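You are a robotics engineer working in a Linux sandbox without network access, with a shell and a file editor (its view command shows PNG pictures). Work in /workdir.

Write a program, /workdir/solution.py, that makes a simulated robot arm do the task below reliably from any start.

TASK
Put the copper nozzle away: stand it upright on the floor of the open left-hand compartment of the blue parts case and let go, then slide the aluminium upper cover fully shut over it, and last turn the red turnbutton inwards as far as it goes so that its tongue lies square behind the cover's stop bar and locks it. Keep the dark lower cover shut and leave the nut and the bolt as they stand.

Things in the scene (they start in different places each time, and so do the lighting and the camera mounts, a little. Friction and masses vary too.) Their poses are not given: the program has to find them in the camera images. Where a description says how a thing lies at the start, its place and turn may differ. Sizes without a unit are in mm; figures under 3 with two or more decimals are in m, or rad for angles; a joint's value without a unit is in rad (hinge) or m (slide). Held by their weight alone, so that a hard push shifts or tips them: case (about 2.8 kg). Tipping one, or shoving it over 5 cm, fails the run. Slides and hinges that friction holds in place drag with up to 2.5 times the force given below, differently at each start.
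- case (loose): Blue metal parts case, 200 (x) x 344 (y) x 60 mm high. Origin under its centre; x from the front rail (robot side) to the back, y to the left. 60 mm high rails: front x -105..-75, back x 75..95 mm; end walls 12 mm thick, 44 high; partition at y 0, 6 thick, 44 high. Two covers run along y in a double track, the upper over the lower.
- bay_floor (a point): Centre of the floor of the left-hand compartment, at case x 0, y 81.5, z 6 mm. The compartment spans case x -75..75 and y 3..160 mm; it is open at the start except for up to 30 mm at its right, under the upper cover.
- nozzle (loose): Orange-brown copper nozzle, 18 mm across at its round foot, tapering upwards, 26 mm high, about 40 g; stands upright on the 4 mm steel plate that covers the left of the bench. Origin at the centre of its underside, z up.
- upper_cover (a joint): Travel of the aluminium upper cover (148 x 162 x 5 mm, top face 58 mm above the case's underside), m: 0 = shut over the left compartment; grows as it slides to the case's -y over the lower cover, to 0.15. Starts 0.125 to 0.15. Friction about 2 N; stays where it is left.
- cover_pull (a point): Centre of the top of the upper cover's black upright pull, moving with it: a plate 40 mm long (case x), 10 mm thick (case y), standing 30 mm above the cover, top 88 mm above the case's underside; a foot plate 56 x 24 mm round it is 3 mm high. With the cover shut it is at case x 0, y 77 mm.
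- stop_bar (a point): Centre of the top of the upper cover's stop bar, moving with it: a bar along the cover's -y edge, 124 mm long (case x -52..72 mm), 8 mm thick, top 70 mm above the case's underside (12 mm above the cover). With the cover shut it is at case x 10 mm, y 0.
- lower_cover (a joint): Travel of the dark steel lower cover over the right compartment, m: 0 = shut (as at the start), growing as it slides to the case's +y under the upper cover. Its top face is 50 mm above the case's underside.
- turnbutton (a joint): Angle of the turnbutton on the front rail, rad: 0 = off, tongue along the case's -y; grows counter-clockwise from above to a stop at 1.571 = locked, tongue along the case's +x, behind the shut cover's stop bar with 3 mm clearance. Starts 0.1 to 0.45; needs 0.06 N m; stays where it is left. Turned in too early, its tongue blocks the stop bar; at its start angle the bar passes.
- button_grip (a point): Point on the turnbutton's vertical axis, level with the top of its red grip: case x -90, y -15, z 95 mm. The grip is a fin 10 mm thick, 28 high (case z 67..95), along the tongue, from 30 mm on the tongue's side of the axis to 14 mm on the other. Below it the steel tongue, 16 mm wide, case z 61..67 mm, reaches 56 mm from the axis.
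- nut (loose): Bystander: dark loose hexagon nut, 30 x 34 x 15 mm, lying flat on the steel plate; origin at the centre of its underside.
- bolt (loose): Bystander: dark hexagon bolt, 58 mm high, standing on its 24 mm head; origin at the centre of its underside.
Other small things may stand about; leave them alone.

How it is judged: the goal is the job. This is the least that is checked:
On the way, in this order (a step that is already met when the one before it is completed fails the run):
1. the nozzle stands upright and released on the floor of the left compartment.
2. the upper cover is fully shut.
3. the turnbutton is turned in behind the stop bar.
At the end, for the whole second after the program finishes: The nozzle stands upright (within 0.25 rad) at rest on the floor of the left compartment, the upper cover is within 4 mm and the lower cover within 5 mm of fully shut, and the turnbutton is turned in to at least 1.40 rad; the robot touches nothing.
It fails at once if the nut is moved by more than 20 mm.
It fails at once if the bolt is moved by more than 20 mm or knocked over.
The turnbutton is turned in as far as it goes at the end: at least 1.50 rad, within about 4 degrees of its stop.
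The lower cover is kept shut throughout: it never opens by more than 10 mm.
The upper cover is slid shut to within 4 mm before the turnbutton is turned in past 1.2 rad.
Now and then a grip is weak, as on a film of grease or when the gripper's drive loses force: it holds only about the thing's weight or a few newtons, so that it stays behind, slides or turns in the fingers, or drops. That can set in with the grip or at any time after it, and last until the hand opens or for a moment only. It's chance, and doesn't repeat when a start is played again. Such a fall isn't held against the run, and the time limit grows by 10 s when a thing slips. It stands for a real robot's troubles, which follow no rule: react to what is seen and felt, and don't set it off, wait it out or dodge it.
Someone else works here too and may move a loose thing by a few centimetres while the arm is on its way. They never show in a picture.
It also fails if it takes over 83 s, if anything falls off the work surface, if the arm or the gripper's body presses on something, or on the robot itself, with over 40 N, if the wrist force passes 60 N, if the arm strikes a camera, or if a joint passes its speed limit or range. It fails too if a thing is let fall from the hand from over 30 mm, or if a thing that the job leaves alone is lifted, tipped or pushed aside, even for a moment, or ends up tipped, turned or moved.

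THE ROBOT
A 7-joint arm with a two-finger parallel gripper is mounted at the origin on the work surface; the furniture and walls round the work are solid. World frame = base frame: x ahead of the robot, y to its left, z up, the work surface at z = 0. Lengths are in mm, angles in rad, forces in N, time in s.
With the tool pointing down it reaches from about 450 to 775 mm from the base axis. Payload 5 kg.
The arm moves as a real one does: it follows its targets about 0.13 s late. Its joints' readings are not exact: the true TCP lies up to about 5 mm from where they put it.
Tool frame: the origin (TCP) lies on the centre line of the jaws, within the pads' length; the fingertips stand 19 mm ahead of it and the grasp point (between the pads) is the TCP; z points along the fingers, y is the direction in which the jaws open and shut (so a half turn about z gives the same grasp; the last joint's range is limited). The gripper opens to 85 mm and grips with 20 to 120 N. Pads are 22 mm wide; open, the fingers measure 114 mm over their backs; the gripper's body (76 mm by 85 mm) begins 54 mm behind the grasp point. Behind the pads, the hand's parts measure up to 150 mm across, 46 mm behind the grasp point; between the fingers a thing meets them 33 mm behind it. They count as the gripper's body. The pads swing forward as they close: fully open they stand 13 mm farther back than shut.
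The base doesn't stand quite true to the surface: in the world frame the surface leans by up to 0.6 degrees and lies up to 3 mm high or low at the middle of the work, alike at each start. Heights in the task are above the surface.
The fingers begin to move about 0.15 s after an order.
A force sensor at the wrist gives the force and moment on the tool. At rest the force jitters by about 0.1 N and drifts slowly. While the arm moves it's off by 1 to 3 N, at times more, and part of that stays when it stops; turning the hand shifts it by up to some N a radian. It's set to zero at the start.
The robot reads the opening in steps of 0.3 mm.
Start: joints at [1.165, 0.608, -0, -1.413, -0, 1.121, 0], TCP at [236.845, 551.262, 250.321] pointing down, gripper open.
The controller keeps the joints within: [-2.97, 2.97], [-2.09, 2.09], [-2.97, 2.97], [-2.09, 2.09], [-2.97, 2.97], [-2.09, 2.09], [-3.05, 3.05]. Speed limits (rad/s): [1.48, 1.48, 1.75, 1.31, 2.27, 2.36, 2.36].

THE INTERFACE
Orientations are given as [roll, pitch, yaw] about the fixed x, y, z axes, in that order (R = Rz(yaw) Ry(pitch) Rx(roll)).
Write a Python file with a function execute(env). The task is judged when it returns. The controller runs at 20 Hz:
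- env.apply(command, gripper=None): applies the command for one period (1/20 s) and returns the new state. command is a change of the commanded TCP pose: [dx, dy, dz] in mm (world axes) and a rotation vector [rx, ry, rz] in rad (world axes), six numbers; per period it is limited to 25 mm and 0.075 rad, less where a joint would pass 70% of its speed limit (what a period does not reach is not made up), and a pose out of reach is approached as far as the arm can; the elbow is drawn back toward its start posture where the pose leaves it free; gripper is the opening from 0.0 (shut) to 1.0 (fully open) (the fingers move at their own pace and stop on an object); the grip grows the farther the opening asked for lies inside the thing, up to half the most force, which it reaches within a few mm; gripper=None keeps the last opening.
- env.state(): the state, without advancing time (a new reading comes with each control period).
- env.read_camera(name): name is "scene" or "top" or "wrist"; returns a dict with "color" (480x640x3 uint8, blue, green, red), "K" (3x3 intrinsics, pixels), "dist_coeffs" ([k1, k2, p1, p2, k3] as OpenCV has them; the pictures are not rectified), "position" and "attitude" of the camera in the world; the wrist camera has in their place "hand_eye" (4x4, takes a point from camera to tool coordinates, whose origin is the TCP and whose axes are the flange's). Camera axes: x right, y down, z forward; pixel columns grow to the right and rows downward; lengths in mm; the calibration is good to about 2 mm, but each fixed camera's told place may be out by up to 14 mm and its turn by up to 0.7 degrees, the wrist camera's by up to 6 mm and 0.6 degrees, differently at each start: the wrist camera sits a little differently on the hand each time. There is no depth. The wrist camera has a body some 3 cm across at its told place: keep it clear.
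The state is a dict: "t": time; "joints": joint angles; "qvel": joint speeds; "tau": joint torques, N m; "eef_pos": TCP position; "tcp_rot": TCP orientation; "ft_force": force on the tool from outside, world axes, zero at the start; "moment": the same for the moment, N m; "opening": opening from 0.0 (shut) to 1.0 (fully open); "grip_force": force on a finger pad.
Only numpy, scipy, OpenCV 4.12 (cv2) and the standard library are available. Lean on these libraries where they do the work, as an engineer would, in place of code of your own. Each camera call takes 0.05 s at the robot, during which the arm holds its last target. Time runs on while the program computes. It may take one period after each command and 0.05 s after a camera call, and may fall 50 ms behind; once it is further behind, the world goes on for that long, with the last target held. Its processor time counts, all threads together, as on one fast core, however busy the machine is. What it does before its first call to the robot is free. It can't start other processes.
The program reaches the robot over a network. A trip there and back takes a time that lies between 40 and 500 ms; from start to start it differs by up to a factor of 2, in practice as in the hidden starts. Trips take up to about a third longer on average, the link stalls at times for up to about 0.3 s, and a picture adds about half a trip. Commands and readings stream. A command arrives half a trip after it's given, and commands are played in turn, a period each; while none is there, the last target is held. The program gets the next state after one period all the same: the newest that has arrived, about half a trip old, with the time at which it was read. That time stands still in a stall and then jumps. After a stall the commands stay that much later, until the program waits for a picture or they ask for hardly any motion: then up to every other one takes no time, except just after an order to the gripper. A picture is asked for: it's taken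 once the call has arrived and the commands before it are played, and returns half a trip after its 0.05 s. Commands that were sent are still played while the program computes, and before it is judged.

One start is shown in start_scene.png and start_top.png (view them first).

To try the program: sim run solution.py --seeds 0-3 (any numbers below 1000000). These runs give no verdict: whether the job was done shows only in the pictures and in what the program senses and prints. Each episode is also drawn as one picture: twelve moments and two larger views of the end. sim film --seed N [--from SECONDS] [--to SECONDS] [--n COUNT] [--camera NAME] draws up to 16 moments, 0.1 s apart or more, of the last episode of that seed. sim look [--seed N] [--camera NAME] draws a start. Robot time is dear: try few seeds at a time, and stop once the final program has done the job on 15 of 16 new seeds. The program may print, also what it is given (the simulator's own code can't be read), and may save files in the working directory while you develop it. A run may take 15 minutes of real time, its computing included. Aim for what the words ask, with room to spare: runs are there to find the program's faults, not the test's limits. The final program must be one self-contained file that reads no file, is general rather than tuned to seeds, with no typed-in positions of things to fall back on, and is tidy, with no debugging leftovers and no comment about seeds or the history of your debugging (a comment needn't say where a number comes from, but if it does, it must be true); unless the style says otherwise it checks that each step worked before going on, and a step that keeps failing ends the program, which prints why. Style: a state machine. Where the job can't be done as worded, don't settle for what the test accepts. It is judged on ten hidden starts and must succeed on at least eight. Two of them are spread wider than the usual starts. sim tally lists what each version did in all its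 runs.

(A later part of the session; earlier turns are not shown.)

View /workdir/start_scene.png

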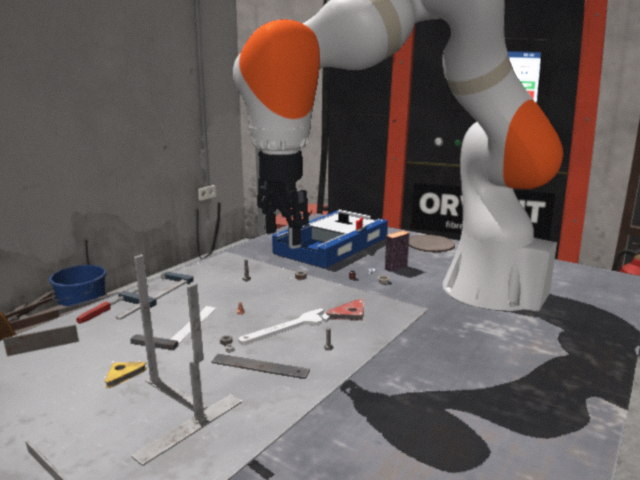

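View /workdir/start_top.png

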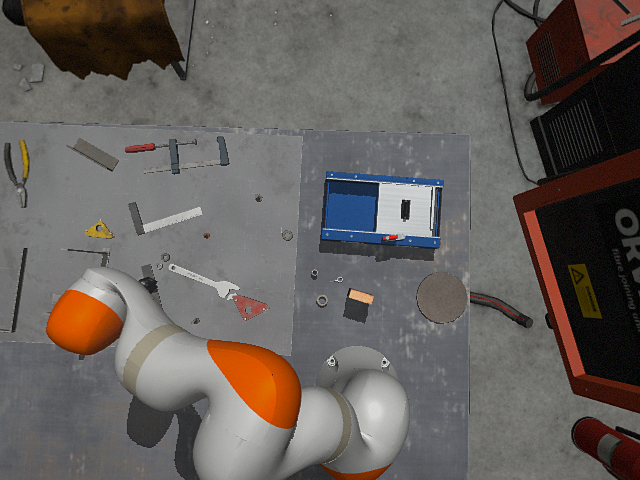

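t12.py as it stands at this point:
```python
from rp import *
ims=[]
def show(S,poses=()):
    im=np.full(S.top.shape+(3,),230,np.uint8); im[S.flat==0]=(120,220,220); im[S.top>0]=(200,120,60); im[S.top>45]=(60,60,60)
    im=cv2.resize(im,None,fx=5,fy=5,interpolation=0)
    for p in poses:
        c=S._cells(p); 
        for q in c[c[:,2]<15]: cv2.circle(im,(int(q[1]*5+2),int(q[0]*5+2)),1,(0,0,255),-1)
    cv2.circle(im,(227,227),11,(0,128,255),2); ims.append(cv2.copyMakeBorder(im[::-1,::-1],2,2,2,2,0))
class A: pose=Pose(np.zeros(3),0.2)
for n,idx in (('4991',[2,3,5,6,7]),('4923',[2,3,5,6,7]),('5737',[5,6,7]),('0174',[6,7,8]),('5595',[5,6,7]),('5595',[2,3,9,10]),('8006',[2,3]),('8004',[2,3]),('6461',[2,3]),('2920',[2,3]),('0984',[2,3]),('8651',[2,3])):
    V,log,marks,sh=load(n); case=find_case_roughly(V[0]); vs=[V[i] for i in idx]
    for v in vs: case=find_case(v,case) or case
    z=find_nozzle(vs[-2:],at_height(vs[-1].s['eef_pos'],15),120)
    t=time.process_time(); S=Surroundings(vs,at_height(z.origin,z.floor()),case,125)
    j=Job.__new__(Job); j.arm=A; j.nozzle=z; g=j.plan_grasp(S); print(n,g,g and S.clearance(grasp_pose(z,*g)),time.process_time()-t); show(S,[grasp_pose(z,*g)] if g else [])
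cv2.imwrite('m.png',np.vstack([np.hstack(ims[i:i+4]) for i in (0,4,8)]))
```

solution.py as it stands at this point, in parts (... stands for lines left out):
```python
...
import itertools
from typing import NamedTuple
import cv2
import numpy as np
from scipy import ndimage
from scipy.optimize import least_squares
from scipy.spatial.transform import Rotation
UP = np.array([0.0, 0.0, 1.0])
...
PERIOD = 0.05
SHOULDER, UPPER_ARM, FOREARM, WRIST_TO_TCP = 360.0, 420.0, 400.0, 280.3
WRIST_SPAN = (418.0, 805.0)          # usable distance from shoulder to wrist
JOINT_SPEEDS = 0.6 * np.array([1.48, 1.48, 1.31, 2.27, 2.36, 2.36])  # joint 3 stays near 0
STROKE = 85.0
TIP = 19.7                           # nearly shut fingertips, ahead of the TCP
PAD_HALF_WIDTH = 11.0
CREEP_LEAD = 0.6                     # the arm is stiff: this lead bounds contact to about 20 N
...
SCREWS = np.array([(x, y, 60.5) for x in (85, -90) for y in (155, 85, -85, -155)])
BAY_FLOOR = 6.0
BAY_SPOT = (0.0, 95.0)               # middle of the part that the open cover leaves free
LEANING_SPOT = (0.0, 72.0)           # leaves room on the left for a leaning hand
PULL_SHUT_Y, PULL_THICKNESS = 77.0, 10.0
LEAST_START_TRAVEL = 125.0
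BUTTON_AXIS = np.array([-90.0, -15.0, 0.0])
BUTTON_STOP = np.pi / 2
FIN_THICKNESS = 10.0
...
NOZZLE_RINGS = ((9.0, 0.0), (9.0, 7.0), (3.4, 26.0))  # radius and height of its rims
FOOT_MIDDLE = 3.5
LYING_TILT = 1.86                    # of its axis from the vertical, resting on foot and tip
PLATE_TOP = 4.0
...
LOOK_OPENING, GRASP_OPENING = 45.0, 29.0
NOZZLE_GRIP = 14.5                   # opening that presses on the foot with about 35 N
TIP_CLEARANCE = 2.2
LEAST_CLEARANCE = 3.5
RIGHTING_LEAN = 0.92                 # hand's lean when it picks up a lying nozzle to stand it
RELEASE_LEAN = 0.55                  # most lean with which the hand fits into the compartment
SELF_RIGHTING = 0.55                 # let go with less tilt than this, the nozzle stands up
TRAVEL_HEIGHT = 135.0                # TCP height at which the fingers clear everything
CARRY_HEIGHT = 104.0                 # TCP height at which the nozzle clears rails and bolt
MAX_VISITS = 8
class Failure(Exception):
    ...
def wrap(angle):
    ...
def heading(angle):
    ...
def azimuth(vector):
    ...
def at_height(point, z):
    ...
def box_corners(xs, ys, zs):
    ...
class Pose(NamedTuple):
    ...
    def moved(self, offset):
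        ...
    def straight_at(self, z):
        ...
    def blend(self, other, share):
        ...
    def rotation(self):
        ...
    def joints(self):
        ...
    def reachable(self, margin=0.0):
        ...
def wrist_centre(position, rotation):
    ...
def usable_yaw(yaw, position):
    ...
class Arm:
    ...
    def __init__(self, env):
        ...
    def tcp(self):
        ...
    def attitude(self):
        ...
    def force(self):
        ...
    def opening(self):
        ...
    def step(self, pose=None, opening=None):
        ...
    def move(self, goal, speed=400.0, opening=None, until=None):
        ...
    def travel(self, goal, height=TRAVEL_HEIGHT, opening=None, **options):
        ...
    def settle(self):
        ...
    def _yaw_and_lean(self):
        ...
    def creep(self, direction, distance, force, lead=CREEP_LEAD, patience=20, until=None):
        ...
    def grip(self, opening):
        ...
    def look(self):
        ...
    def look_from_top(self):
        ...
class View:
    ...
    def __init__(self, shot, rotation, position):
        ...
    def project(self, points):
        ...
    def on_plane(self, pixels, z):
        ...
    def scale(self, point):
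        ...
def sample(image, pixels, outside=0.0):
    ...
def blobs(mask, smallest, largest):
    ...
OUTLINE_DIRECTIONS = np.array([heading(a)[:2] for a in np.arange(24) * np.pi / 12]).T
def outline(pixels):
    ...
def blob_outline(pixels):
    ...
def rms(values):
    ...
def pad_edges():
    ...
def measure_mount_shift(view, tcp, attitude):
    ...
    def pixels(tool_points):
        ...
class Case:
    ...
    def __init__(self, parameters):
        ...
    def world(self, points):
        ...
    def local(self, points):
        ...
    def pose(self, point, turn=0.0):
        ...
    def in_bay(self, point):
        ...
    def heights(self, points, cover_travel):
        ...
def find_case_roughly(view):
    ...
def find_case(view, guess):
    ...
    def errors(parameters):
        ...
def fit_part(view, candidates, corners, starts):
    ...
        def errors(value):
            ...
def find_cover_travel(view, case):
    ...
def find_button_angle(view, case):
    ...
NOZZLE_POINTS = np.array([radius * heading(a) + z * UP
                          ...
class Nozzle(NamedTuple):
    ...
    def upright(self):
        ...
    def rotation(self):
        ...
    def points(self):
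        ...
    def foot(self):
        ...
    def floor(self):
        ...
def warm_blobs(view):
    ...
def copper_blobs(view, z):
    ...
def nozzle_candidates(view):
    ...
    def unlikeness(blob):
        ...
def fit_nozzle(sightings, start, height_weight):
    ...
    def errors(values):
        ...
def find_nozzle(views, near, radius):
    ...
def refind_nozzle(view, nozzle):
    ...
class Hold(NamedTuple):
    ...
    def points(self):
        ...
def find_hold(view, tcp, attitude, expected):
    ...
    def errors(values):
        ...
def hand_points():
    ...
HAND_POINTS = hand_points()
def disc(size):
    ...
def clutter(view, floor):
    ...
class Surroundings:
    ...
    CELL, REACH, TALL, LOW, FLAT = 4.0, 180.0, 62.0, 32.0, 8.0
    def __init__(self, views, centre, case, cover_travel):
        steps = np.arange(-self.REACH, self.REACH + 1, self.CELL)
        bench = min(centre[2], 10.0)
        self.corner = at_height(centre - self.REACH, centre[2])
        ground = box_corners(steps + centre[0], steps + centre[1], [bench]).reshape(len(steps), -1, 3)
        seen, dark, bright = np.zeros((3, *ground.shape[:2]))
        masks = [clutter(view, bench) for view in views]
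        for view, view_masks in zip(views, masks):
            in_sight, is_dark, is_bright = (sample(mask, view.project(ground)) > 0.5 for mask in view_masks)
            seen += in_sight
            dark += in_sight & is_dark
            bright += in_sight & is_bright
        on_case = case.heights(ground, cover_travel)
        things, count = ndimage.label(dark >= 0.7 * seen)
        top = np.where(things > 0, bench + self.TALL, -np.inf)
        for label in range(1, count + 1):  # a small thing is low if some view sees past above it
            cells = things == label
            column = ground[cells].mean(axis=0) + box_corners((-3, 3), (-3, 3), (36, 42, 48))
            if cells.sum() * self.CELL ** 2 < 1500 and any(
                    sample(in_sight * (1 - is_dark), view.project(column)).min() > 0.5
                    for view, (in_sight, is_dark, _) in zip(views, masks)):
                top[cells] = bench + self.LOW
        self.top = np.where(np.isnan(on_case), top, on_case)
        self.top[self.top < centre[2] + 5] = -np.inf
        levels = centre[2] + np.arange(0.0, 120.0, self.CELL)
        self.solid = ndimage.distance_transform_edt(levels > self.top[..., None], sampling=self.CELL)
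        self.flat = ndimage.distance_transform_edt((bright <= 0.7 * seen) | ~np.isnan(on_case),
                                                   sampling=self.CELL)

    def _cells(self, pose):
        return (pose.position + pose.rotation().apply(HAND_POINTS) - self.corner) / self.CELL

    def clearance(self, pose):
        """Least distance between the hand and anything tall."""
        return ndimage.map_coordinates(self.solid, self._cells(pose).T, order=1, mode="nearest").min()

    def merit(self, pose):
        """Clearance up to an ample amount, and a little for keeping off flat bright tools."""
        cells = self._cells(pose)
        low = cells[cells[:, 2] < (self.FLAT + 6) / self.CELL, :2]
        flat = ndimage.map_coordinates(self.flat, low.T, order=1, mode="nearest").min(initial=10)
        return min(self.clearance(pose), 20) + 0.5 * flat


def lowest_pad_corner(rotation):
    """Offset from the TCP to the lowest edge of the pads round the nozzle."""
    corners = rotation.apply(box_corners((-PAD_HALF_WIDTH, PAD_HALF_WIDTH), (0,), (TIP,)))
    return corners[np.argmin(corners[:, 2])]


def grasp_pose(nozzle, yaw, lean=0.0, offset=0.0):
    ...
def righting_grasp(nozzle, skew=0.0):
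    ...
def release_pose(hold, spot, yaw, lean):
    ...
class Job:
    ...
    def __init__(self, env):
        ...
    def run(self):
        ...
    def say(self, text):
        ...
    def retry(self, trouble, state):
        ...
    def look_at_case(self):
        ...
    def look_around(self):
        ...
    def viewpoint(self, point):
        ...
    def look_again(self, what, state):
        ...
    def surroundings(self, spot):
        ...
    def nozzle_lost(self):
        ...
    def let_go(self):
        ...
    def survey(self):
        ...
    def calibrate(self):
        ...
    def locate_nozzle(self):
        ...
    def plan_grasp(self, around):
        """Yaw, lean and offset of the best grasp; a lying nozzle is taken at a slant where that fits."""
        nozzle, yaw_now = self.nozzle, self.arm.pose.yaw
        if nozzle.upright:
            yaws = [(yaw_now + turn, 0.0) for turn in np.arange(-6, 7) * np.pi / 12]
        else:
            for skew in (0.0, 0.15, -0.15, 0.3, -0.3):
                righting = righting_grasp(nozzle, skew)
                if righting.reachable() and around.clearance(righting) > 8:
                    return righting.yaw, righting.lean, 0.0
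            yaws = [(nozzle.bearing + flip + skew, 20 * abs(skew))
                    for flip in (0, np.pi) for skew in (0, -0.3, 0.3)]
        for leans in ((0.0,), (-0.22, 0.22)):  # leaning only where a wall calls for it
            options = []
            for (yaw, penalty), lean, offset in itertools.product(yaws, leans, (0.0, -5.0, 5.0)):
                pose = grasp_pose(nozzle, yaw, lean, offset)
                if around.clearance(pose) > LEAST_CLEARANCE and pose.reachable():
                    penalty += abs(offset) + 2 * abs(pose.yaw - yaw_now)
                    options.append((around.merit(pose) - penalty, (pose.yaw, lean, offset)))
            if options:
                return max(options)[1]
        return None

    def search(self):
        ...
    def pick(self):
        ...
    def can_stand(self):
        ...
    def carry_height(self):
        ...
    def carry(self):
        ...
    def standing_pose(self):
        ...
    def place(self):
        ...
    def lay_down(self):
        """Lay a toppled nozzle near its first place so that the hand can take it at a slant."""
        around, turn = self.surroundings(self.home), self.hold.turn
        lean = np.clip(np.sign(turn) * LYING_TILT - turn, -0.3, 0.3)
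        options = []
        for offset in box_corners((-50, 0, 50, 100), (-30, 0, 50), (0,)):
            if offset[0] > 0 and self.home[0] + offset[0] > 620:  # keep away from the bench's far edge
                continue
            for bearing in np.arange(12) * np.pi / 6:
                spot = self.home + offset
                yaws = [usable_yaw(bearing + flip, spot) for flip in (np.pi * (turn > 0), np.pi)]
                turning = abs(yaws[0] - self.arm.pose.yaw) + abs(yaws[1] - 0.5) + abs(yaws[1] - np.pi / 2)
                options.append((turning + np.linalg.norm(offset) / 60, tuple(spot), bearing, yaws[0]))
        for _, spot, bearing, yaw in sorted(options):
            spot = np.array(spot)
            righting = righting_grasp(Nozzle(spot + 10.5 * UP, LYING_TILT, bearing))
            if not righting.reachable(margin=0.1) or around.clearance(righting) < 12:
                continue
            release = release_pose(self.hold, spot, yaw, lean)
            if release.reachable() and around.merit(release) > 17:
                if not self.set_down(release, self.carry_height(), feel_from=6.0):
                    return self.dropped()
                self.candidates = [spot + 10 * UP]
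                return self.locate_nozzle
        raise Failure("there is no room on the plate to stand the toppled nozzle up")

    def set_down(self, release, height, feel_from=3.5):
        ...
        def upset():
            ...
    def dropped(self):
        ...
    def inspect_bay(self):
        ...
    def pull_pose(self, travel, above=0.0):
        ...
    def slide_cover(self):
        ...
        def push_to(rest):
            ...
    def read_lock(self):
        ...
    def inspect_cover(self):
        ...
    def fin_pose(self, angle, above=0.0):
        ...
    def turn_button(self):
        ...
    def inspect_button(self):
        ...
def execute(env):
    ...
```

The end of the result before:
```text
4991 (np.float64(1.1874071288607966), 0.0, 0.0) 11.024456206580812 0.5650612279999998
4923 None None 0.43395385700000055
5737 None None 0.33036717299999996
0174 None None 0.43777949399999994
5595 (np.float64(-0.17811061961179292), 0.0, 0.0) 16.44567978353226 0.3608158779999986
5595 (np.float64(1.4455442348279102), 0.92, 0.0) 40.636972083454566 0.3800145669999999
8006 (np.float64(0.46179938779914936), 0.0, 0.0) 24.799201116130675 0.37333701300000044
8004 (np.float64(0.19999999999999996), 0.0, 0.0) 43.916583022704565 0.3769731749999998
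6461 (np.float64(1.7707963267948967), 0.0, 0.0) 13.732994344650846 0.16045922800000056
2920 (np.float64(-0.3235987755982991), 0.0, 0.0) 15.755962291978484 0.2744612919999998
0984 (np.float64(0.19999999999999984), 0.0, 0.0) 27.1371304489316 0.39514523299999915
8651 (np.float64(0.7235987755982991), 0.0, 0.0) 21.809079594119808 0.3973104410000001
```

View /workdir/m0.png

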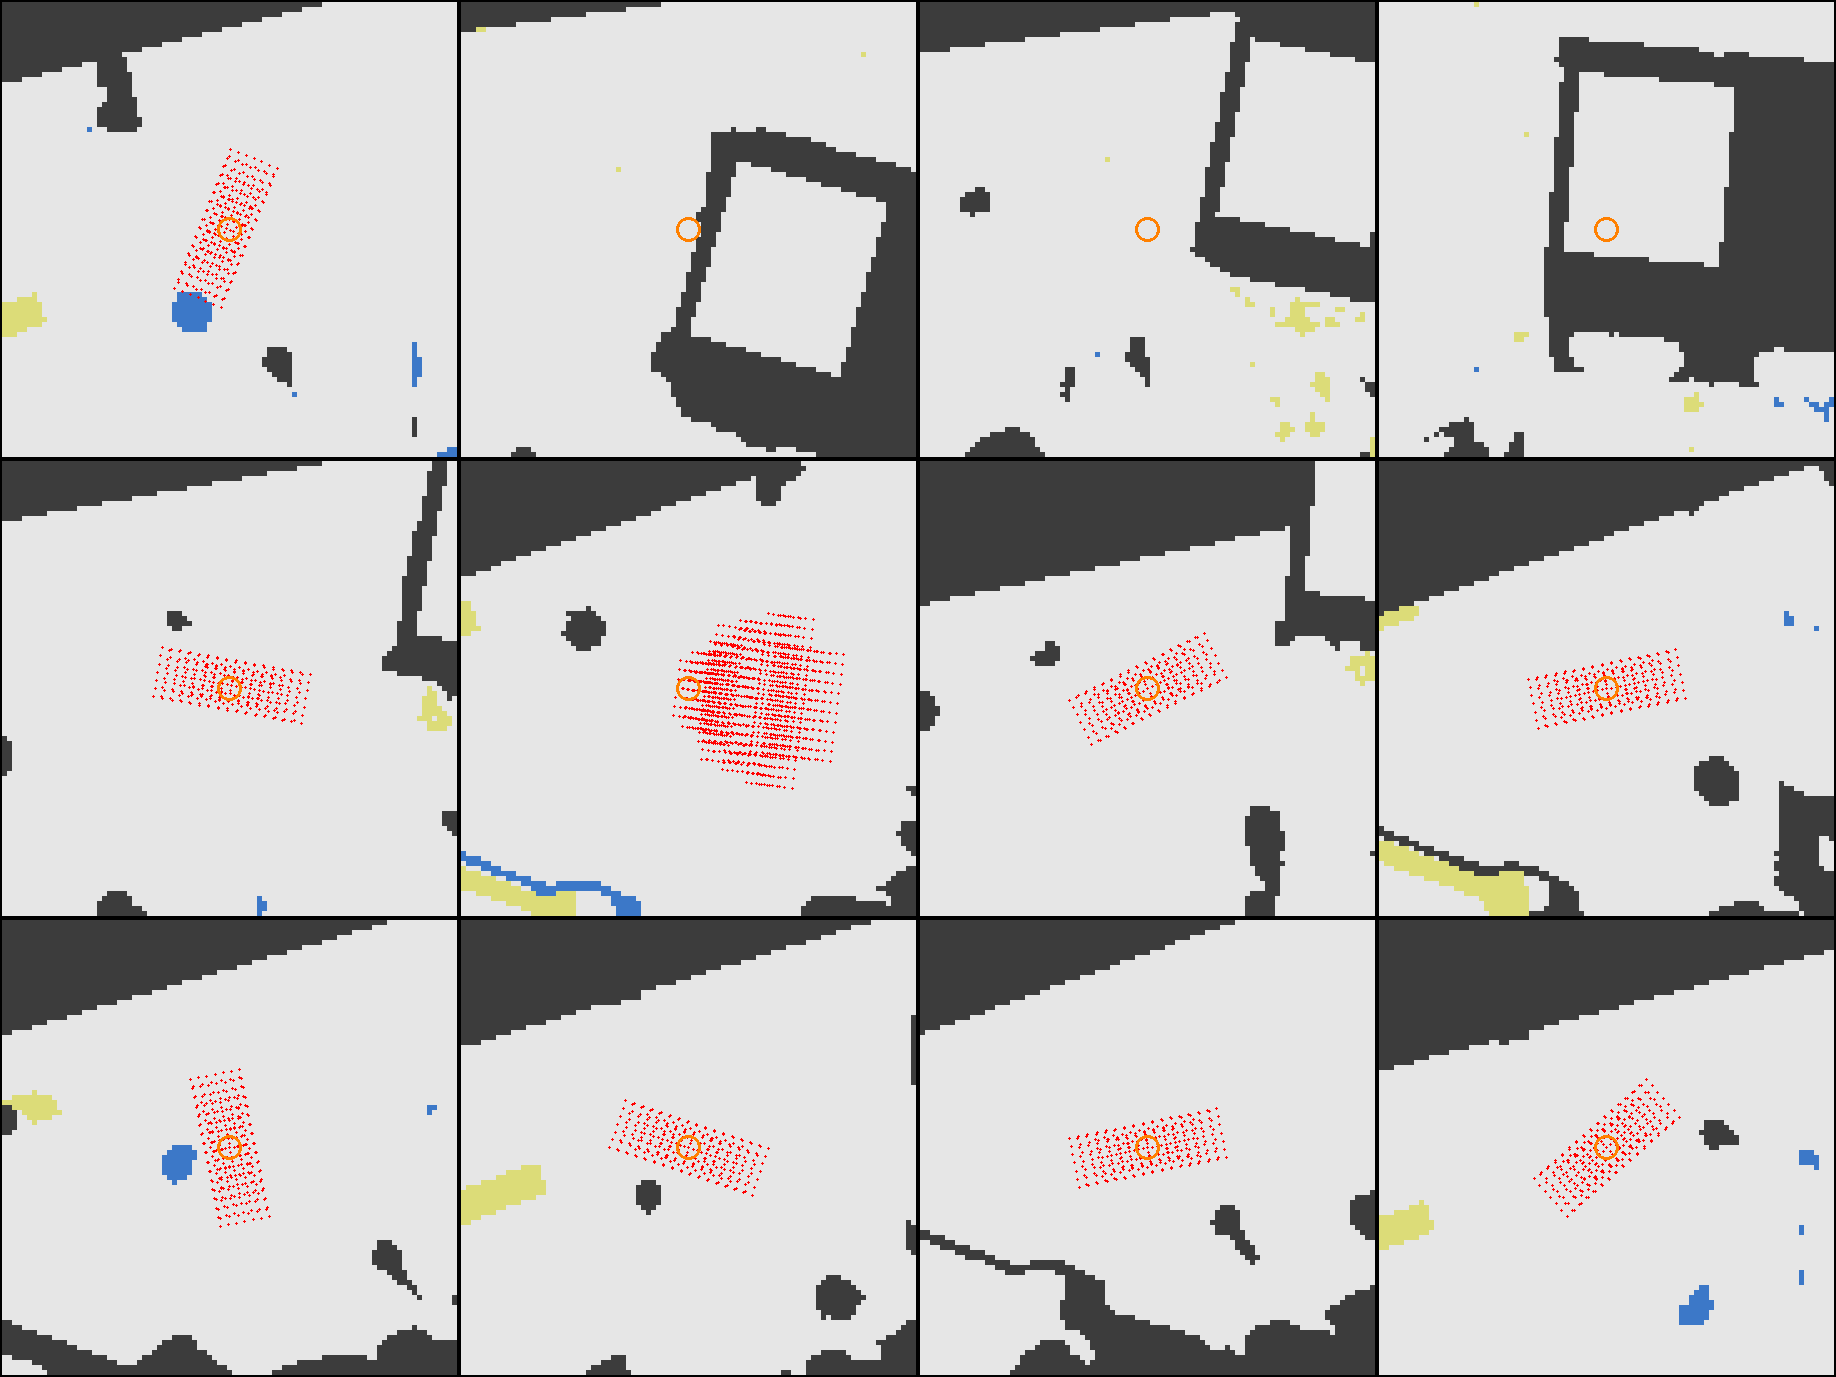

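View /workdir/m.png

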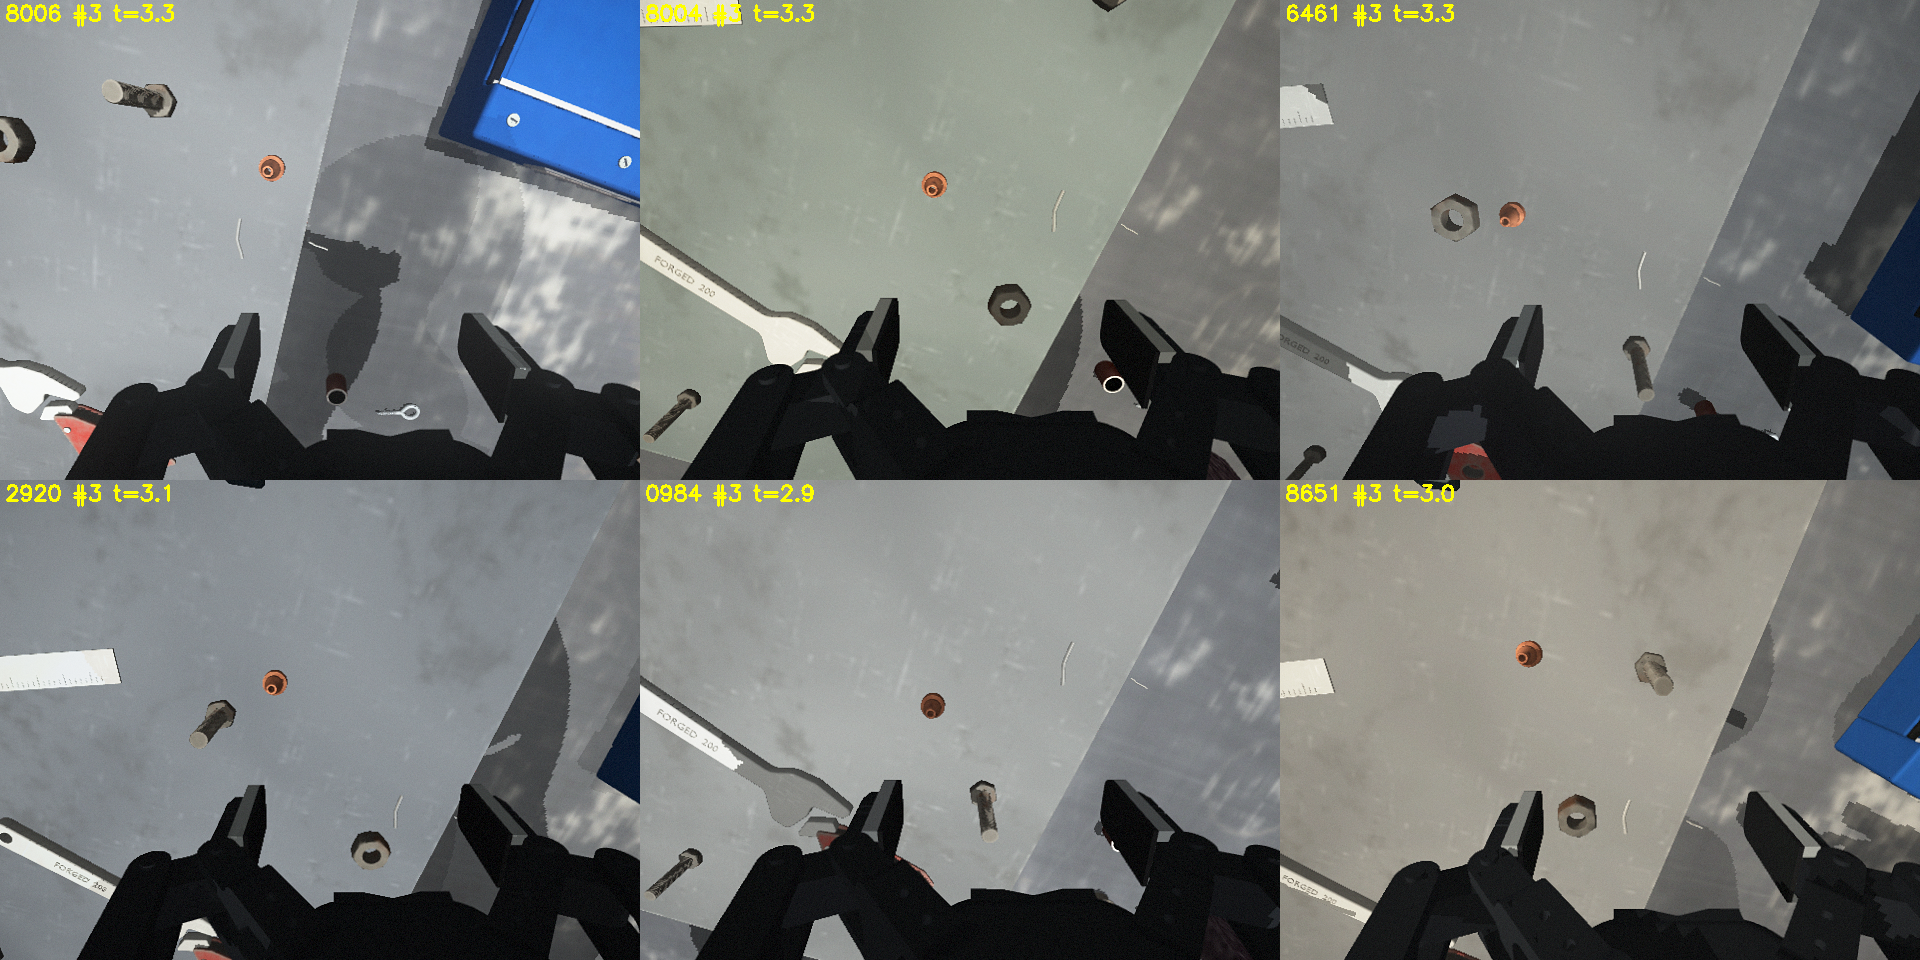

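```bash
cd /workdir; python3 - <<'E'
s=open('solution.py').read()
def rep(a,b):
    global s
    assert a in s, a
    s=s.replace(a,b)
def span(a,b,new):
    global s
    i=s.index(a); j=s.index(b,i); s=s[:i]+new+s[j:]
span("        self.top = np.where(np.isnan(on_case)","def lowest_pad_corner",'''        top = np.where(np.isnan(on_case), top, on_case)
        top[top < centre[2] + 5] = -np.inf
        levels = centre[2] + np.arange(0.0, 120.0, self.CELL)
        doubtful = np.where(dark > 0.3 * seen, self.TALL, np.where(bright > 0.7 * seen, self.FLAT, -1))
        doubtful = np.maximum(top, np.where(np.isnan(on_case) & (doubtful > 0), bench + doubtful, -np.inf))
        self.to_certain, self.to_doubtful = (
            ndimage.distance_transform_edt(levels > heights[..., None], sampling=self.CELL)
            for heights in (top, doubtful))

    def _least(self, distances, pose):
        cells = (pose.position + pose.rotation().apply(HAND_POINTS) - self.corner) / self.CELL
        return ndimage.map_coordinates(distances, cells.T, order=1, mode="nearest").min()

    def clearance(self, pose):
        """Least distance between the hand and any thing that the views agree on."""
        return self._least(self.to_certain, pose)

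    def merit(self, pose):
        """Clearance up to an ample amount, and more for keeping off flat tools and doubtful spots."""
        return min(self.clearance(pose), 20) + 0.6 * min(self._least(self.to_doubtful, pose), 15)


''')
rep("around.merit(release) > 17","around.clearance(release) > 12")
rep('''        for leans in ((0.0,), (-0.22, 0.22)):  # leaning only where a wall calls for it
''','''        roomy, cramped = ((0.0,), (0.0, -5.0, 5.0)), ((-0.3, 0.3), (0.0, -7.5, 7.5))
        for leans, offsets in (roomy, cramped):
''')
rep("itertools.product(yaws, leans, (0.0, -5.0, 5.0))","itertools.product(yaws, leans, offsets)")
open('solution.py','w').write(s)
t=open('t12.py').read()
t=t[:t.index("def show")]+"def show(*a): pass\n"+t[t.index("class A"):t.index("cv2.imwrite")]
open('t12.py','w').write(t)
E
python3 t12.py; awk 'length>110' solution.py; sed -n 360,640p solution.py
```

```bash
cd /workdir; sed -n 640,900p solution.py
```

```text
4991 (np.float64(1.1874071288607966), 0.0, 0.0) 11.024456206580812 0.4891602930000003
4923 None None 0.3493320559999997
5737 None None 0.45915781799999955
0174 None None 0.4305899569999996
5595 (np.float64(-0.17811061961179292), 0.0, 0.0) 16.44567978353226 0.41401834000000104
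5595 (np.float64(1.4455442348279102), 0.92, 0.0) 40.636972083454566 0.4433340569999995
8006 (np.float64(1.2471975511965976), 0.0, 0.0) 38.355605986480356 0.21798467300000013
8004 (np.float64(0.19999999999999996), 0.0, 0.0) 43.916583022704565 0.23225929800000067
6461 (np.float64(-1.3707963267948968), 0.0, 5.0) 17.628770053589573 0.19134176000000025
2920 (np.float64(-0.3235987755982991), 0.0, 0.0) 15.755962291978484 0.27776362800000065
0984 (np.float64(0.19999999999999984), 0.0, 0.0) 27.1371304489316 0.28570766999999897
8651 (np.float64(0.7235987755982991), 0.0, 0.0) 21.809079594119808 0.4734795869999999
        return self.case.pose(np.add(point, (0, 0, 12 * (self.unclear % 4))), (0, 0.35, -0.35)[self.unclear % 3])

    def pixels(tool_points):
        return view.project(tool_points @ attitude.as_matrix().T + tcp)

    normals = (pixels(points + tangents) - pixels(points))[:, ::-1] * (1, -1)
    normals *= np.sign(np.sum(normals * (pixels(points + outwards) - pixels(points)), 1))[:, None]
    normals /= np.linalg.norm(normals, axis=1)[:, None]

    shifts = np.mgrid[-8:9, -8:9, -8:9:2].reshape(3, -1).T
    tried, dark = pixels(points - shifts[:, None]), np.minimum(view.grey, 55)
    contrast = sample(dark, tried + 2 * normals) - sample(dark, tried - 2 * normals)
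    shift = shifts[np.argmax(contrast.mean(axis=1))].astype(float)

    steps = np.linspace(-3.5, 3.5, 29)
    for _ in range(3):
        guess = pixels(points - shift)
        profiles = sample(view.grey, guess[:, None] + normals[:, None] * steps[:, None])
        low, high = profiles[:, :3].mean(1, keepdims=True), profiles[:, -3:].mean(1, keepdims=True)
        clear = (high - low)[:, 0] > 15
        if clear.mean() < 0.6:
            return None
        darkness = 1 - np.clip((profiles - low) / np.maximum(high - low, 1), 0, 1)
        edges = guess + normals * (darkness.sum(1, keepdims=True) - len(steps) / 2) * 0.25
        fit = least_squares(lambda s: np.sum((pixels(points - s) - edges) * normals, 1)[clear],
                            shift, loss="soft_l1", f_scale=0.3)
        shift = fit.x
    return shift if np.median(np.abs(fit.fun)) < 0.8 else None


# ---------------------------------------------------------------- the case

class Case:
    """Pose of the case: x, y, z, yaw and two small tilts."""

    def __init__(self, parameters):
        self.parameters = np.array(parameters, float)
        self.origin, self.yaw = self.parameters[:3], self.parameters[3]
        self.axes = Rotation.from_euler("zyx", self.parameters[3:]).as_matrix()

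    def world(self, points):
        return np.asarray(points, float) @ self.axes.T + self.origin

    def local(self, points):
        return (points - self.origin) @ self.axes

    def pose(self, point, turn=0.0):
        return Pose(self.world(point), self.yaw + turn)

    def in_bay(self, point):
        x, y, z = self.local(point)
        return abs(x) < 72 and 6 < y < 157 and abs(z - BAY_FLOOR) < 12

    def heights(self, points, cover_travel):
        """World height of the open case over each point: -inf in the bay, nan off the case."""
        x, y, _ = np.moveaxis(self.local(points), -1, 0)
        top = np.where((x > -106) & (x < 96) & (np.abs(y) < 173), 60.0, np.nan)
        top[(np.abs(x) < 72) & (y > 150) & (y < 173)] = 52.0
        top[(np.abs(x) < 72) & (y > 159 - cover_travel) & (y < 159)] = -np.inf
        top[(np.abs(x) < 22) & (np.abs(y - PULL_SHUT_Y + cover_travel) < 8)] = 88.0
        top[(x > -102) & (x < -70) & (y > -50) & (y < 3)] = 95.0
        return top + self.origin[2]


def find_case_roughly(view):
    """The case from its blue outline, with its front rail towards the robot."""
    mask = cv2.morphologyEx((view.warmth < -0.3).astype(np.uint8), cv2.MORPH_CLOSE, np.ones((7, 7)))
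    for pixels in sorted(blobs(mask, 1500, 20000), key=len, reverse=True):
        centre, (a, b), degrees = cv2.minAreaRect(view.on_plane(pixels, 55)[:, :2].astype(np.float32))
        if abs(max(a, b) - 344) < 40 and abs(min(a, b) - 200) < 35:
            yaw = wrap(2 * np.radians(degrees + 90 * (a > b))) / 2
            return Case([*(at_height(centre, 0) + 5 * heading(yaw)), yaw, 0, 0])
    return None


def find_case(view, guess):
    """The case from the screw heads in its rails, near a guess; None if they are not seen."""
    heads = []
    for pixels in blobs(view.warmth > -0.25, 12, 500):
        centre = pixels.mean(axis=0)
        place = view.on_plane(centre, guess.origin[2] + SCREWS[0, 2])
        extent = np.ptp(pixels, axis=0) + 1
        width = np.sqrt(4 * len(pixels) / np.pi) / view.scale(place)
        if 4 < width < 10 and len(pixels) > 0.62 * extent.prod() and extent.max() < 1.6 * extent.min():
            heads.append((centre, complex(*place[:2])))
    if len(heads) < 2:
        return None
    centres, seen = (np.array(column) for column in zip(*heads))

    model, best = SCREWS[:, 0] + 1j * SCREWS[:, 1], None
    for i, j in itertools.combinations(range(len(seen)), 2):
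        for k, m in itertools.permutations(range(len(model)), 2):
            turn = (seen[i] - seen[j]) / (model[k] - model[m])
            origin = seen[i] - turn * model[k]
            drift = abs(origin - complex(*guess.origin[:2]))
            if abs(abs(turn) - 1) < 0.07 and drift < 80 and abs(wrap(np.angle(turn) - guess.yaw)) < 0.4:
                gaps = np.abs(seen[:, None] - (origin + turn * model))
                pairs = np.argwhere(gaps < 5)
                if best is None or (len(pairs), -drift) > best[0]:
                    best = (len(pairs), -drift), pairs, origin, np.angle(turn)
    if best is None:
        return None
    _, pairs, origin, yaw = best

    def errors(parameters):
        misses = view.project(Case(parameters).world(SCREWS[pairs[:, 1]])) - centres[pairs[:, 0]]
        return np.r_[misses.ravel(), (parameters[4:] - guess.parameters[4:]) * 30]

    fit = least_squares(errors, [origin.real, origin.imag, guess.origin[2], yaw, *guess.parameters[4:]],
                        x_scale=[1, 1, 1, 0.01, 0.01, 0.01], loss="soft_l1", f_scale=0.5)
    return Case(fit.x) if rms(fit.fun) < 1.0 else None


def fit_part(view, candidates, corners, starts):
    """Value of the one parameter with which corners(value) best explains one of the blobs."""
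    best = (2.5, None)
    for pixels in candidates:
        seen = blob_outline(pixels)

        def errors(value):
            return outline(view.project(corners(value[0]))) - seen

        start = min(starts, key=lambda value: rms(errors([value])))
        if rms(errors([start])) < 15:
            fit = least_squares(errors, [start], loss="soft_l1")
            if rms(fit.fun) < best[0]:
                best = (rms(fit.fun), fit.x[0])
    return best[1]


def find_cover_travel(view, case):
    """How far the upper cover is open, from its black pull."""
    pull = np.vstack([box_corners((-27.7, 27.7), (-11.7, 11.7), (58, 61)),
                      box_corners((-20, 20), (-5, 5), (84,)), box_corners((-18, 18), (-2, 2), (88,))])
    brightness = view.colour.max(axis=2)
    dark = [pixels for level in (50, 70, 90, 120) for pixels in blobs(brightness < level, 400, 15000)
            if abs(case.local(view.on_plane(pixels.mean(axis=0), case.origin[2] + 70))[0]) < 20]
    return fit_part(view, dark, lambda travel: case.world(pull + (0, PULL_SHUT_Y - travel, 0)),
                    np.arange(0.0, 160.0, 5.0))


def find_button_angle(view, case):
    """The turnbutton's angle, from its red fin."""
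    fin = np.vstack([box_corners((-4.5, 4.5), (-27.8, 11.8), (69.7, 93)),  # the red face, rounded off
                     box_corners((-2.9, 2.9), (-29.4, 13.4), (69.7, 93)),
                     box_corners((-3.3, 3.3), (-28.2, 12.2), (68.7, 94.4))])
    _, green, red = cv2.split(view.colour)
    redness, hub = (red - green) / (red + green + 15), case.world(BUTTON_AXIS + 85 * UP)
    outlines = []
    for level in (0.35, 0.22, 0.12):  # glare pales the red, and the hub cap may cut it in two
        pieces = [pixels for pixels in blobs(redness > level, 15, 12000)
                  if np.linalg.norm(view.on_plane(pixels.mean(axis=0), hub[2]) - hub) < 30]
        outlines += [np.vstack(pieces)] if pieces else []
    return fit_part(view, outlines,
                    lambda angle: case.world(Rotation.from_euler("z", angle).apply(fin) + BUTTON_AXIS),
                    np.arange(0.0, 1.7, 0.2))


# ---------------------------------------------------------------- the nozzle

NOZZLE_POINTS = np.array([radius * heading(a) + z * UP
                          for radius, z in NOZZLE_RINGS for a in np.arange(24) * np.pi / 12])


class Nozzle(NamedTuple):
    """Centre of the nozzle's underside; tilt of its axis from the vertical, and which way."""
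    origin: np.ndarray
    tilt: float = 0.0
    bearing: float = 0.0

    @property
    def upright(self):
        return abs(self.tilt) < 0.25

    @property
    def rotation(self):
        return Rotation.from_euler("ZY", [self.bearing, self.tilt])

    def points(self):
        return self.rotation.apply(NOZZLE_POINTS) + self.origin

    def foot(self):
        return self.origin + self.rotation.apply(FOOT_MIDDLE * UP)

    def floor(self):
        return self.points()[:, 2].min()


def warm_blobs(view):
    """Warm-coloured blobs, each cut out at a level between its own colour and its background's."""
    found = {}
    for seed in blobs(view.warmth > 0.1, 5, 5000):
        corner = np.maximum(seed.min(axis=0) - 14, 0)
        right, bottom = seed.max(axis=0) + 15
        window = np.s_[corner[1]:bottom, corner[0]:right]
        warmth, colour = view.warmth[window], view.colour[window]
        columns, rows = (seed - corner).T
        own = np.percentile(warmth[rows, columns], 75)
        background = max(np.percentile(warmth, 35), -0.08)
        if own < max(background + 0.12, 0.13):
            continue
        core = (warmth > background + 0.42 * (own - background)).astype(np.uint8)
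        chroma, near = colour[..., 2] - colour[..., 0], np.ones((5, 5))
        halfway = (cv2.dilate(chroma, near) + cv2.erode(chroma, near)) / 2
        rim = cv2.dilate(core, np.ones((3, 3))) & (chroma > halfway)
        labels, _ = ndimage.label(ndimage.binary_fill_holes(core | rim))
        label = labels[rows, columns][np.argmax(chroma[rows, columns])]
        if label:
            pixels = np.argwhere(labels == label)[:, ::-1] + corner
            found[tuple(np.round(pixels.mean(axis=0) / 4))] = pixels
    return list(found.values())


def copper_blobs(view, z):
    """Blobs of about the nozzle's hue and size, with their places on the plane z."""
    found = []
    for pixels in warm_blobs(view):
        place = view.on_plane(pixels.mean(axis=0), z)
        colours = view.colour[pixels[:, 1], pixels[:, 0]]
        colours = colours[colours[:, 2] <= max(240, np.percentile(colours[:, 2], 30))]  # not burnt out
        chroma = colours[:, 2] - colours[:, 0]
        blue, green, red = colours[chroma >= np.median(chroma)].mean(axis=0)
        area = len(pixels) / view.scale(place) ** 2
        length = (np.ptp(pixels, axis=0).max() + 1) / view.scale(place)
        surround = cv2.getRectSubPix(view.warmth, (61, 61), tuple(pixels.mean(axis=0)))
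        least_hue = 0.06 if np.median(surround) < -0.25 else 0.22  # blue glare turns copper pink
        hue = (green - blue) / max(red - blue, 1)
        if least_hue < hue < 0.45 and 90 < area < 1100 and length < 60:
            found.append((pixels, place))
    return found


def nozzle_candidates(view):
    """Places of the coppery spots within reach on the left of the bench, likeliest first."""
    def unlikeness(blob):
        pixels, place = blob
        warmth = np.percentile(view.warmth[pixels[:, 1], pixels[:, 0]], 75)
        standing = outline(view.project(Nozzle(at_height(place, PLATE_TOP)).points()))
        return np.std(standing - blob_outline(pixels)) + 8 * max(0.25 - warmth, 0)

    return [place for _, place in sorted(copper_blobs(view, PLATE_TOP + 10), key=unlikeness)
            if 0.1 < azimuth(place) < 1.1 and 340 < np.hypot(*place[:2]) < 810]


def fit_nozzle(sightings, start, height_weight):
    """Pose that explains the (view, blob) sightings best, and the error left in pixels."""
    outlines = [(view, blob_outline(pixels)) for view, pixels in sightings]

    def errors(values):
        nozzle = Nozzle(values[:3], *values[3:])
        points = nozzle.points()
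        return np.concatenate([outline(view.project(points)) - seen for view, seen in outlines]
                              + [[(values[2] - start.origin[2]) * height_weight,
                                  (nozzle.tilt - start.tilt) * 5]])

    values = start.origin if start.upright else np.r_[start.origin, start.tilt, start.bearing]
    fit = least_squares(errors, values, x_scale="jac", ftol=1e-3, max_nfev=15)
    return Nozzle(fit.x[:3], *fit.x[3:]), rms(fit.fun)


def find_nozzle(views, near, radius):
    """The nozzle, standing or lying within `radius` of a point in all the views, or None."""
    per_view = [sorted(((np.linalg.norm(place - near), index, view, pixels)
                        for index, (pixels, place) in enumerate(copper_blobs(view, near[2]))
                        if np.linalg.norm(place - near) < radius))[:3] for view in views]
    best = (0.55 if len(views) == 1 else 1.0, None)
    for choice in itertools.product(*per_view):
        sightings = [(view, pixels) for _, _, view, pixels in choice]
        view, pixels = sightings[-1]
        place = view.on_plane(pixels.mean(axis=0), near[2])
        starts = [Nozzle(place - 8 * UP)] + [Nozzle(place - 10 * heading(bearing), LYING_TILT, bearing)
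                                             for bearing in np.arange(4) * np.pi / 2]
        for start in starts:
            nozzle, error = fit_nozzle(sightings, start, 0.03)
            error *= 0.75 if nozzle.upright else 1.0  # the lying fit has more freedom
            if error < best[0] and -15 < nozzle.floor() < 80:
                best = (error, nozzle)
            if best[0] < 0.3 and best[1].upright:
                return best[1]
    return best[1]
```

```text

def refind_nozzle(view, nozzle):
    """The nozzle from one close view, if it is still about where it was."""
    for pixels, place in copper_blobs(view, nozzle.foot()[2]):
        if np.linalg.norm(place - nozzle.foot()) < 25:
            found, error = fit_nozzle([(view, pixels)], nozzle, 20.0)
            if error < 1.3 and abs(wrap(found.bearing - nozzle.bearing)) < 0.3:
                return found
    return None


class Hold(NamedTuple):
    """The nozzle in the hand: middle of its foot along tool x and z, and its turn about the jaw axis."""
    x: float
    z: float
    turn: float

    def points(self):
        upright = (NOZZLE_POINTS - FOOT_MIDDLE * UP) * (1, -1, -1)
        return Rotation.from_euler("y", self.turn).apply(upright) + (self.x, 0, self.z)


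def find_hold(view, tcp, attitude, expected):
    """How the nozzle sits between the pads now; None if it is not seen there."""
    centre = view.project(tcp + attitude.apply([expected.x, 0, expected.z]))
    near = [pixels for pixels in warm_blobs(view)
            if len(pixels) > 400 and np.linalg.norm(pixels.mean(axis=0) - centre) < 45]
    if not near:
        return None
    seen = blob_outline(max(near, key=len))

    def errors(values):
        misses = outline(view.project(tcp + attitude.apply(Hold(*values).points()))) - seen
        return np.r_[misses, (values - expected) * (0.8, 0.8, 1.0)]

    fits = []
    for turn in (0.0, -1.0, 1.0, np.pi):
        fits.append(least_squares(errors, np.add(expected, (0, 0, turn)), loss="soft_l1", ftol=1e-3))
        if rms(fits[-1].fun) < 1.2:
            break
    x, z, turn = min(fits, key=lambda fit: fit.cost).x
    return Hold(x, z, wrap(turn))


# ---------------------------------------------------------------- room for the hand

def hand_points():
    """Points that fill the hand (at the grasping opening) and its camera, in the tool frame."""
    boxes = (((-11, 11), (-22, 22), (7, 19)), ((-13, 13), (-30, 30), (-12, 7)),
             ((-15, 15), (-40, 40), (-20, -12)), ((-19, 19), (-54, 54), (-38, -20)),
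             ((-20, 20), (-60, 60), (-54, -38)), ((-20, 20), (-68, 68), (-85, -54)),
             ((-38, 38), (-43, 43), (-150, -54)), ((60, 98), (-37, 0), (-142, -104)))
    return np.vstack([box_corners(*(np.linspace(low, high, int((high - low) / 8) + 2)
                                    for low, high in box)) for box in boxes])


HAND_POINTS = hand_points()


def disc(size):
    return cv2.getStructuringElement(cv2.MORPH_ELLIPSE, (int(size) | 1,) * 2)


def clutter(view, floor):
    """Masks: where the hand leaves the bench in sight, dark or coloured things, bright things.

    A thing is smaller than 45 mm one way and stands out on all sides, as a broad shadow does not.
    """
    scale = view.K[0, 0] / (view.position[2] - floor)
    grey = cv2.blur(view.grey, (3, 3))
    small = cv2.resize(grey, None, fx=0.25, fy=0.25, interpolation=cv2.INTER_AREA)
    lighter, darker = (cv2.resize(cv2.morphologyEx(small, kind, disc(45 * scale / 4)), grey.shape[::-1])
                       for kind in (cv2.MORPH_CLOSE, cv2.MORPH_OPEN))
    labels, _ = ndimage.label(grey < 36)
    hand = np.isin(labels, labels[-3][labels[-3] > 0])
    hand = cv2.dilate(hand.astype(np.uint8), disc(25))
    dark = ((grey < 0.75 * lighter) & (grey < 1.4 * darker + 0.3 * lighter)) | (np.abs(view.warmth) > 0.2)
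    for pixels, _ in copper_blobs(view, floor + 10):
        own = np.zeros_like(hand)
        own[pixels[:, 1], pixels[:, 0]] = 1
        dark &= cv2.dilate(own, disc(7)) == 0
    dark = cv2.morphologyEx(dark.astype(np.uint8), cv2.MORPH_OPEN, np.ones((2, 2)))
    dark = cv2.dilate(cv2.morphologyEx(dark, cv2.MORPH_CLOSE, disc(22 * scale)), disc(2 * scale))
    bright = grey > 1.25 * np.maximum(darker, np.median(grey))
    return np.float32(hand == 0), np.float32(dark), np.float32(bright)


class Surroundings:
    """Distance to the things round a point on some floor. What no view shows counts as tall."""
    CELL, REACH, TALL, LOW, FLAT = 4.0, 180.0, 62.0, 32.0, 8.0

    def __init__(self, views, centre, case, cover_travel):
        steps = np.arange(-self.REACH, self.REACH + 1, self.CELL)
        bench = min(centre[2], 10.0)
        self.corner = at_height(centre - self.REACH, centre[2])
        ground = box_corners(steps + centre[0], steps + centre[1], [bench]).reshape(len(steps), -1, 3)
        seen, dark, bright = np.zeros((3, *ground.shape[:2]))
        masks = [clutter(view, bench) for view in views]
        for view, view_masks in zip(views, masks):
            in_sight, is_dark, is_bright = (sample(mask, view.project(ground)) > 0.5 for mask in view_masks)
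            seen += in_sight
            dark += in_sight & is_dark
            bright += in_sight & is_bright
        on_case = case.heights(ground, cover_travel)
        things, count = ndimage.label(dark >= 0.7 * seen)
        top = np.where(things > 0, bench + self.TALL, -np.inf)
        for label in range(1, count + 1):  # a small thing is low if some view sees past above it
            cells = things == label
            column = ground[cells].mean(axis=0) + box_corners((-3, 3), (-3, 3), (36, 42, 48))
            if cells.sum() * self.CELL ** 2 < 1500 and any(
                    sample(in_sight * (1 - is_dark), view.project(column)).min() > 0.5
                    for view, (in_sight, is_dark, _) in zip(views, masks)):
                top[cells] = bench + self.LOW
        top = np.where(np.isnan(on_case), top, on_case)
        top[top < centre[2] + 5] = -np.inf
        levels = centre[2] + np.arange(0.0, 120.0, self.CELL)
        doubtful = np.where(dark > 0.3 * seen, self.TALL, np.where(bright > 0.7 * seen, self.FLAT, -1))
        doubtful = np.maximum(top, np.where(np.isnan(on_case) & (doubtful > 0), bench + doubtful, -np.inf))
        self.to_certain, self.to_doubtful = (
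            ndimage.distance_transform_edt(levels > heights[..., None], sampling=self.CELL)
            for heights in (top, doubtful))

    def _least(self, distances, pose):
        cells = (pose.position + pose.rotation().apply(HAND_POINTS) - self.corner) / self.CELL
        return ndimage.map_coordinates(distances, cells.T, order=1, mode="nearest").min()

    def clearance(self, pose):
        """Least distance between the hand and any thing that the views agree on."""
        return self._least(self.to_certain, pose)

    def merit(self, pose):
        """Clearance up to an ample amount, and more for keeping off flat tools and doubtful spots."""
        return min(self.clearance(pose), 20) + 0.6 * min(self._least(self.to_doubtful, pose), 15)


def lowest_pad_corner(rotation):
    """Offset from the TCP to the lowest edge of the pads round the nozzle."""
    corners = rotation.apply(box_corners((-PAD_HALF_WIDTH, PAD_HALF_WIDTH), (0,), (TIP,)))
    return corners[np.argmin(corners[:, 2])]


def grasp_pose(nozzle, yaw, lean=0.0, offset=0.0):
    """Pose with the pads at the nozzle's foot, or a little across it, their tips just off the floor."""
    pose = Pose(nozzle.foot(), usable_yaw(yaw, nozzle.origin), lean)
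    corner = lowest_pad_corner(pose.rotation())
    reference = corner if lean > RELEASE_LEAN else pose.rotation().apply([0, 0, TIP])
    return pose._replace(position=at_height(nozzle.foot() - reference + offset * heading(yaw),
                                            nozzle.floor() + TIP_CLEARANCE - corner[2]))


def righting_grasp(nozzle, skew=0.0):
    """Grasp of a lying nozzle with the hand leaning towards its tip."""
    return grasp_pose(nozzle, nozzle.bearing + np.pi + skew, RIGHTING_LEAN)


def release_pose(hold, spot, yaw, lean):
    """Pose at which the held nozzle, or else a pad, just meets the floor at a spot."""
    pose = Pose(spot, usable_yaw(yaw, spot), lean)
    rotation = pose.rotation()
    lowest = min(rotation.apply(hold.points())[:, 2].min(), lowest_pad_corner(rotation)[2])
    return pose.moved(-at_height(rotation.apply([hold.x, 0, hold.z]), lowest))


# ---------------------------------------------------------------- the job

class Job:
    """The state machine: each state is a method that returns the next state, or None at the end."""

    def __init__(self, env):
        self.arm = Arm(env)
        self.case = None          # latest estimate
        self.candidates = []      # places still to be searched for the nozzle
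        self.views = []           # wrist pictures of the bench, for the map of obstacles
        self.view_turn = 0.0      # changed to move the hand and its shadow out of the way
        self.unclear = 0          # number of pictures that could not be read
        self.nozzle = None
        self.grasp = None         # yaw, lean and offset
        self.hold = None
        self.home = None          # the nozzle's first place
        self.travel = LEAST_START_TRAVEL  # of the upper cover
        self.angle = None         # of the turnbutton
        self.pull_pinch = PULL_THICKNESS - 0.3
        self.trouble = "nothing"

    def run(self):
        state, visits = self.survey, {}
        try:
            while state is not None:
                name = state.__name__
                visits[name] = visits.get(name, 0) + 1
                if visits[name] > MAX_VISITS:
                    raise Failure(f"'{name}' keeps failing; last trouble: {self.trouble}")
                self.say(name)
                state = state()
            self.say("done: the nozzle is put away, the cover shut and the turnbutton locked")
        except Failure as failure:
            self.say(f"giving up: {failure}")

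    def say(self, text):
        print(f"[{self.arm.state['t']:5.1f} s] {text}")

    def retry(self, trouble, state):
        self.trouble = trouble
        self.say(f"  {trouble}")
        return state

    def look_at_case(self):
        """Wrist picture that updates the case's pose; None if the case is not made out."""
        view = self.arm.look()
        case = find_case(view, self.case)
        if case is None:
            return None
        self.case = case
        return view

    def look_around(self):
        """Wrist picture that is kept for the map; updates the case and its cover if they are in it."""
        view = self.arm.look()
        self.views.append(view)
        case = find_case(view, self.case)
        if case is not None:
            self.case = case
            self.travel = find_cover_travel(view, case) or self.travel
        return view

    def viewpoint(self, point):
        """Pose over the case; a little different after each unclear picture, to move glare and shadow."""
        return self.case.pose(np.add(point, (0, 0, 12 * (self.unclear % 4))), (0, 0.35, -0.35)[self.unclear % 3])

    def look_again(self, what, state):
        self.unclear += 1
        return self.retry(f"cannot make out {what}", state)

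    def surroundings(self, spot):
        nearest = sorted(self.views, key=lambda view: np.linalg.norm((view.position - spot)[:2]))
        return Surroundings(nearest[:6], spot, self.case, self.travel)

    def nozzle_lost(self):
        return self.arm.state["grip_force"] < 1.0 and self.arm.opening < NOZZLE_GRIP + 0.5

    def let_go(self):
        """Open the fingers and draw them straight up."""
        arm = self.arm
        arm.grip(GRASP_OPENING)
        arm.move(arm.pose.straight_at(max(TRAVEL_HEIGHT, arm.pose.position[2])), speed=250.0)

    # -- finding things

    def survey(self):
        """Rough places of case and nozzle from the top camera."""
        view = self.arm.look_from_top()
        self.case = find_case_roughly(view)
        self.candidates = nozzle_candidates(view)
        if self.case is None:
            return self.retry("the top camera does not show the case", self.survey)
        return self.calibrate

    def calibrate(self):
        """Correct the wrist camera's mount against the open pads."""
        arm = self.arm
        shift = measure_mount_shift(arm.look(), arm.tcp, arm.attitude)
```

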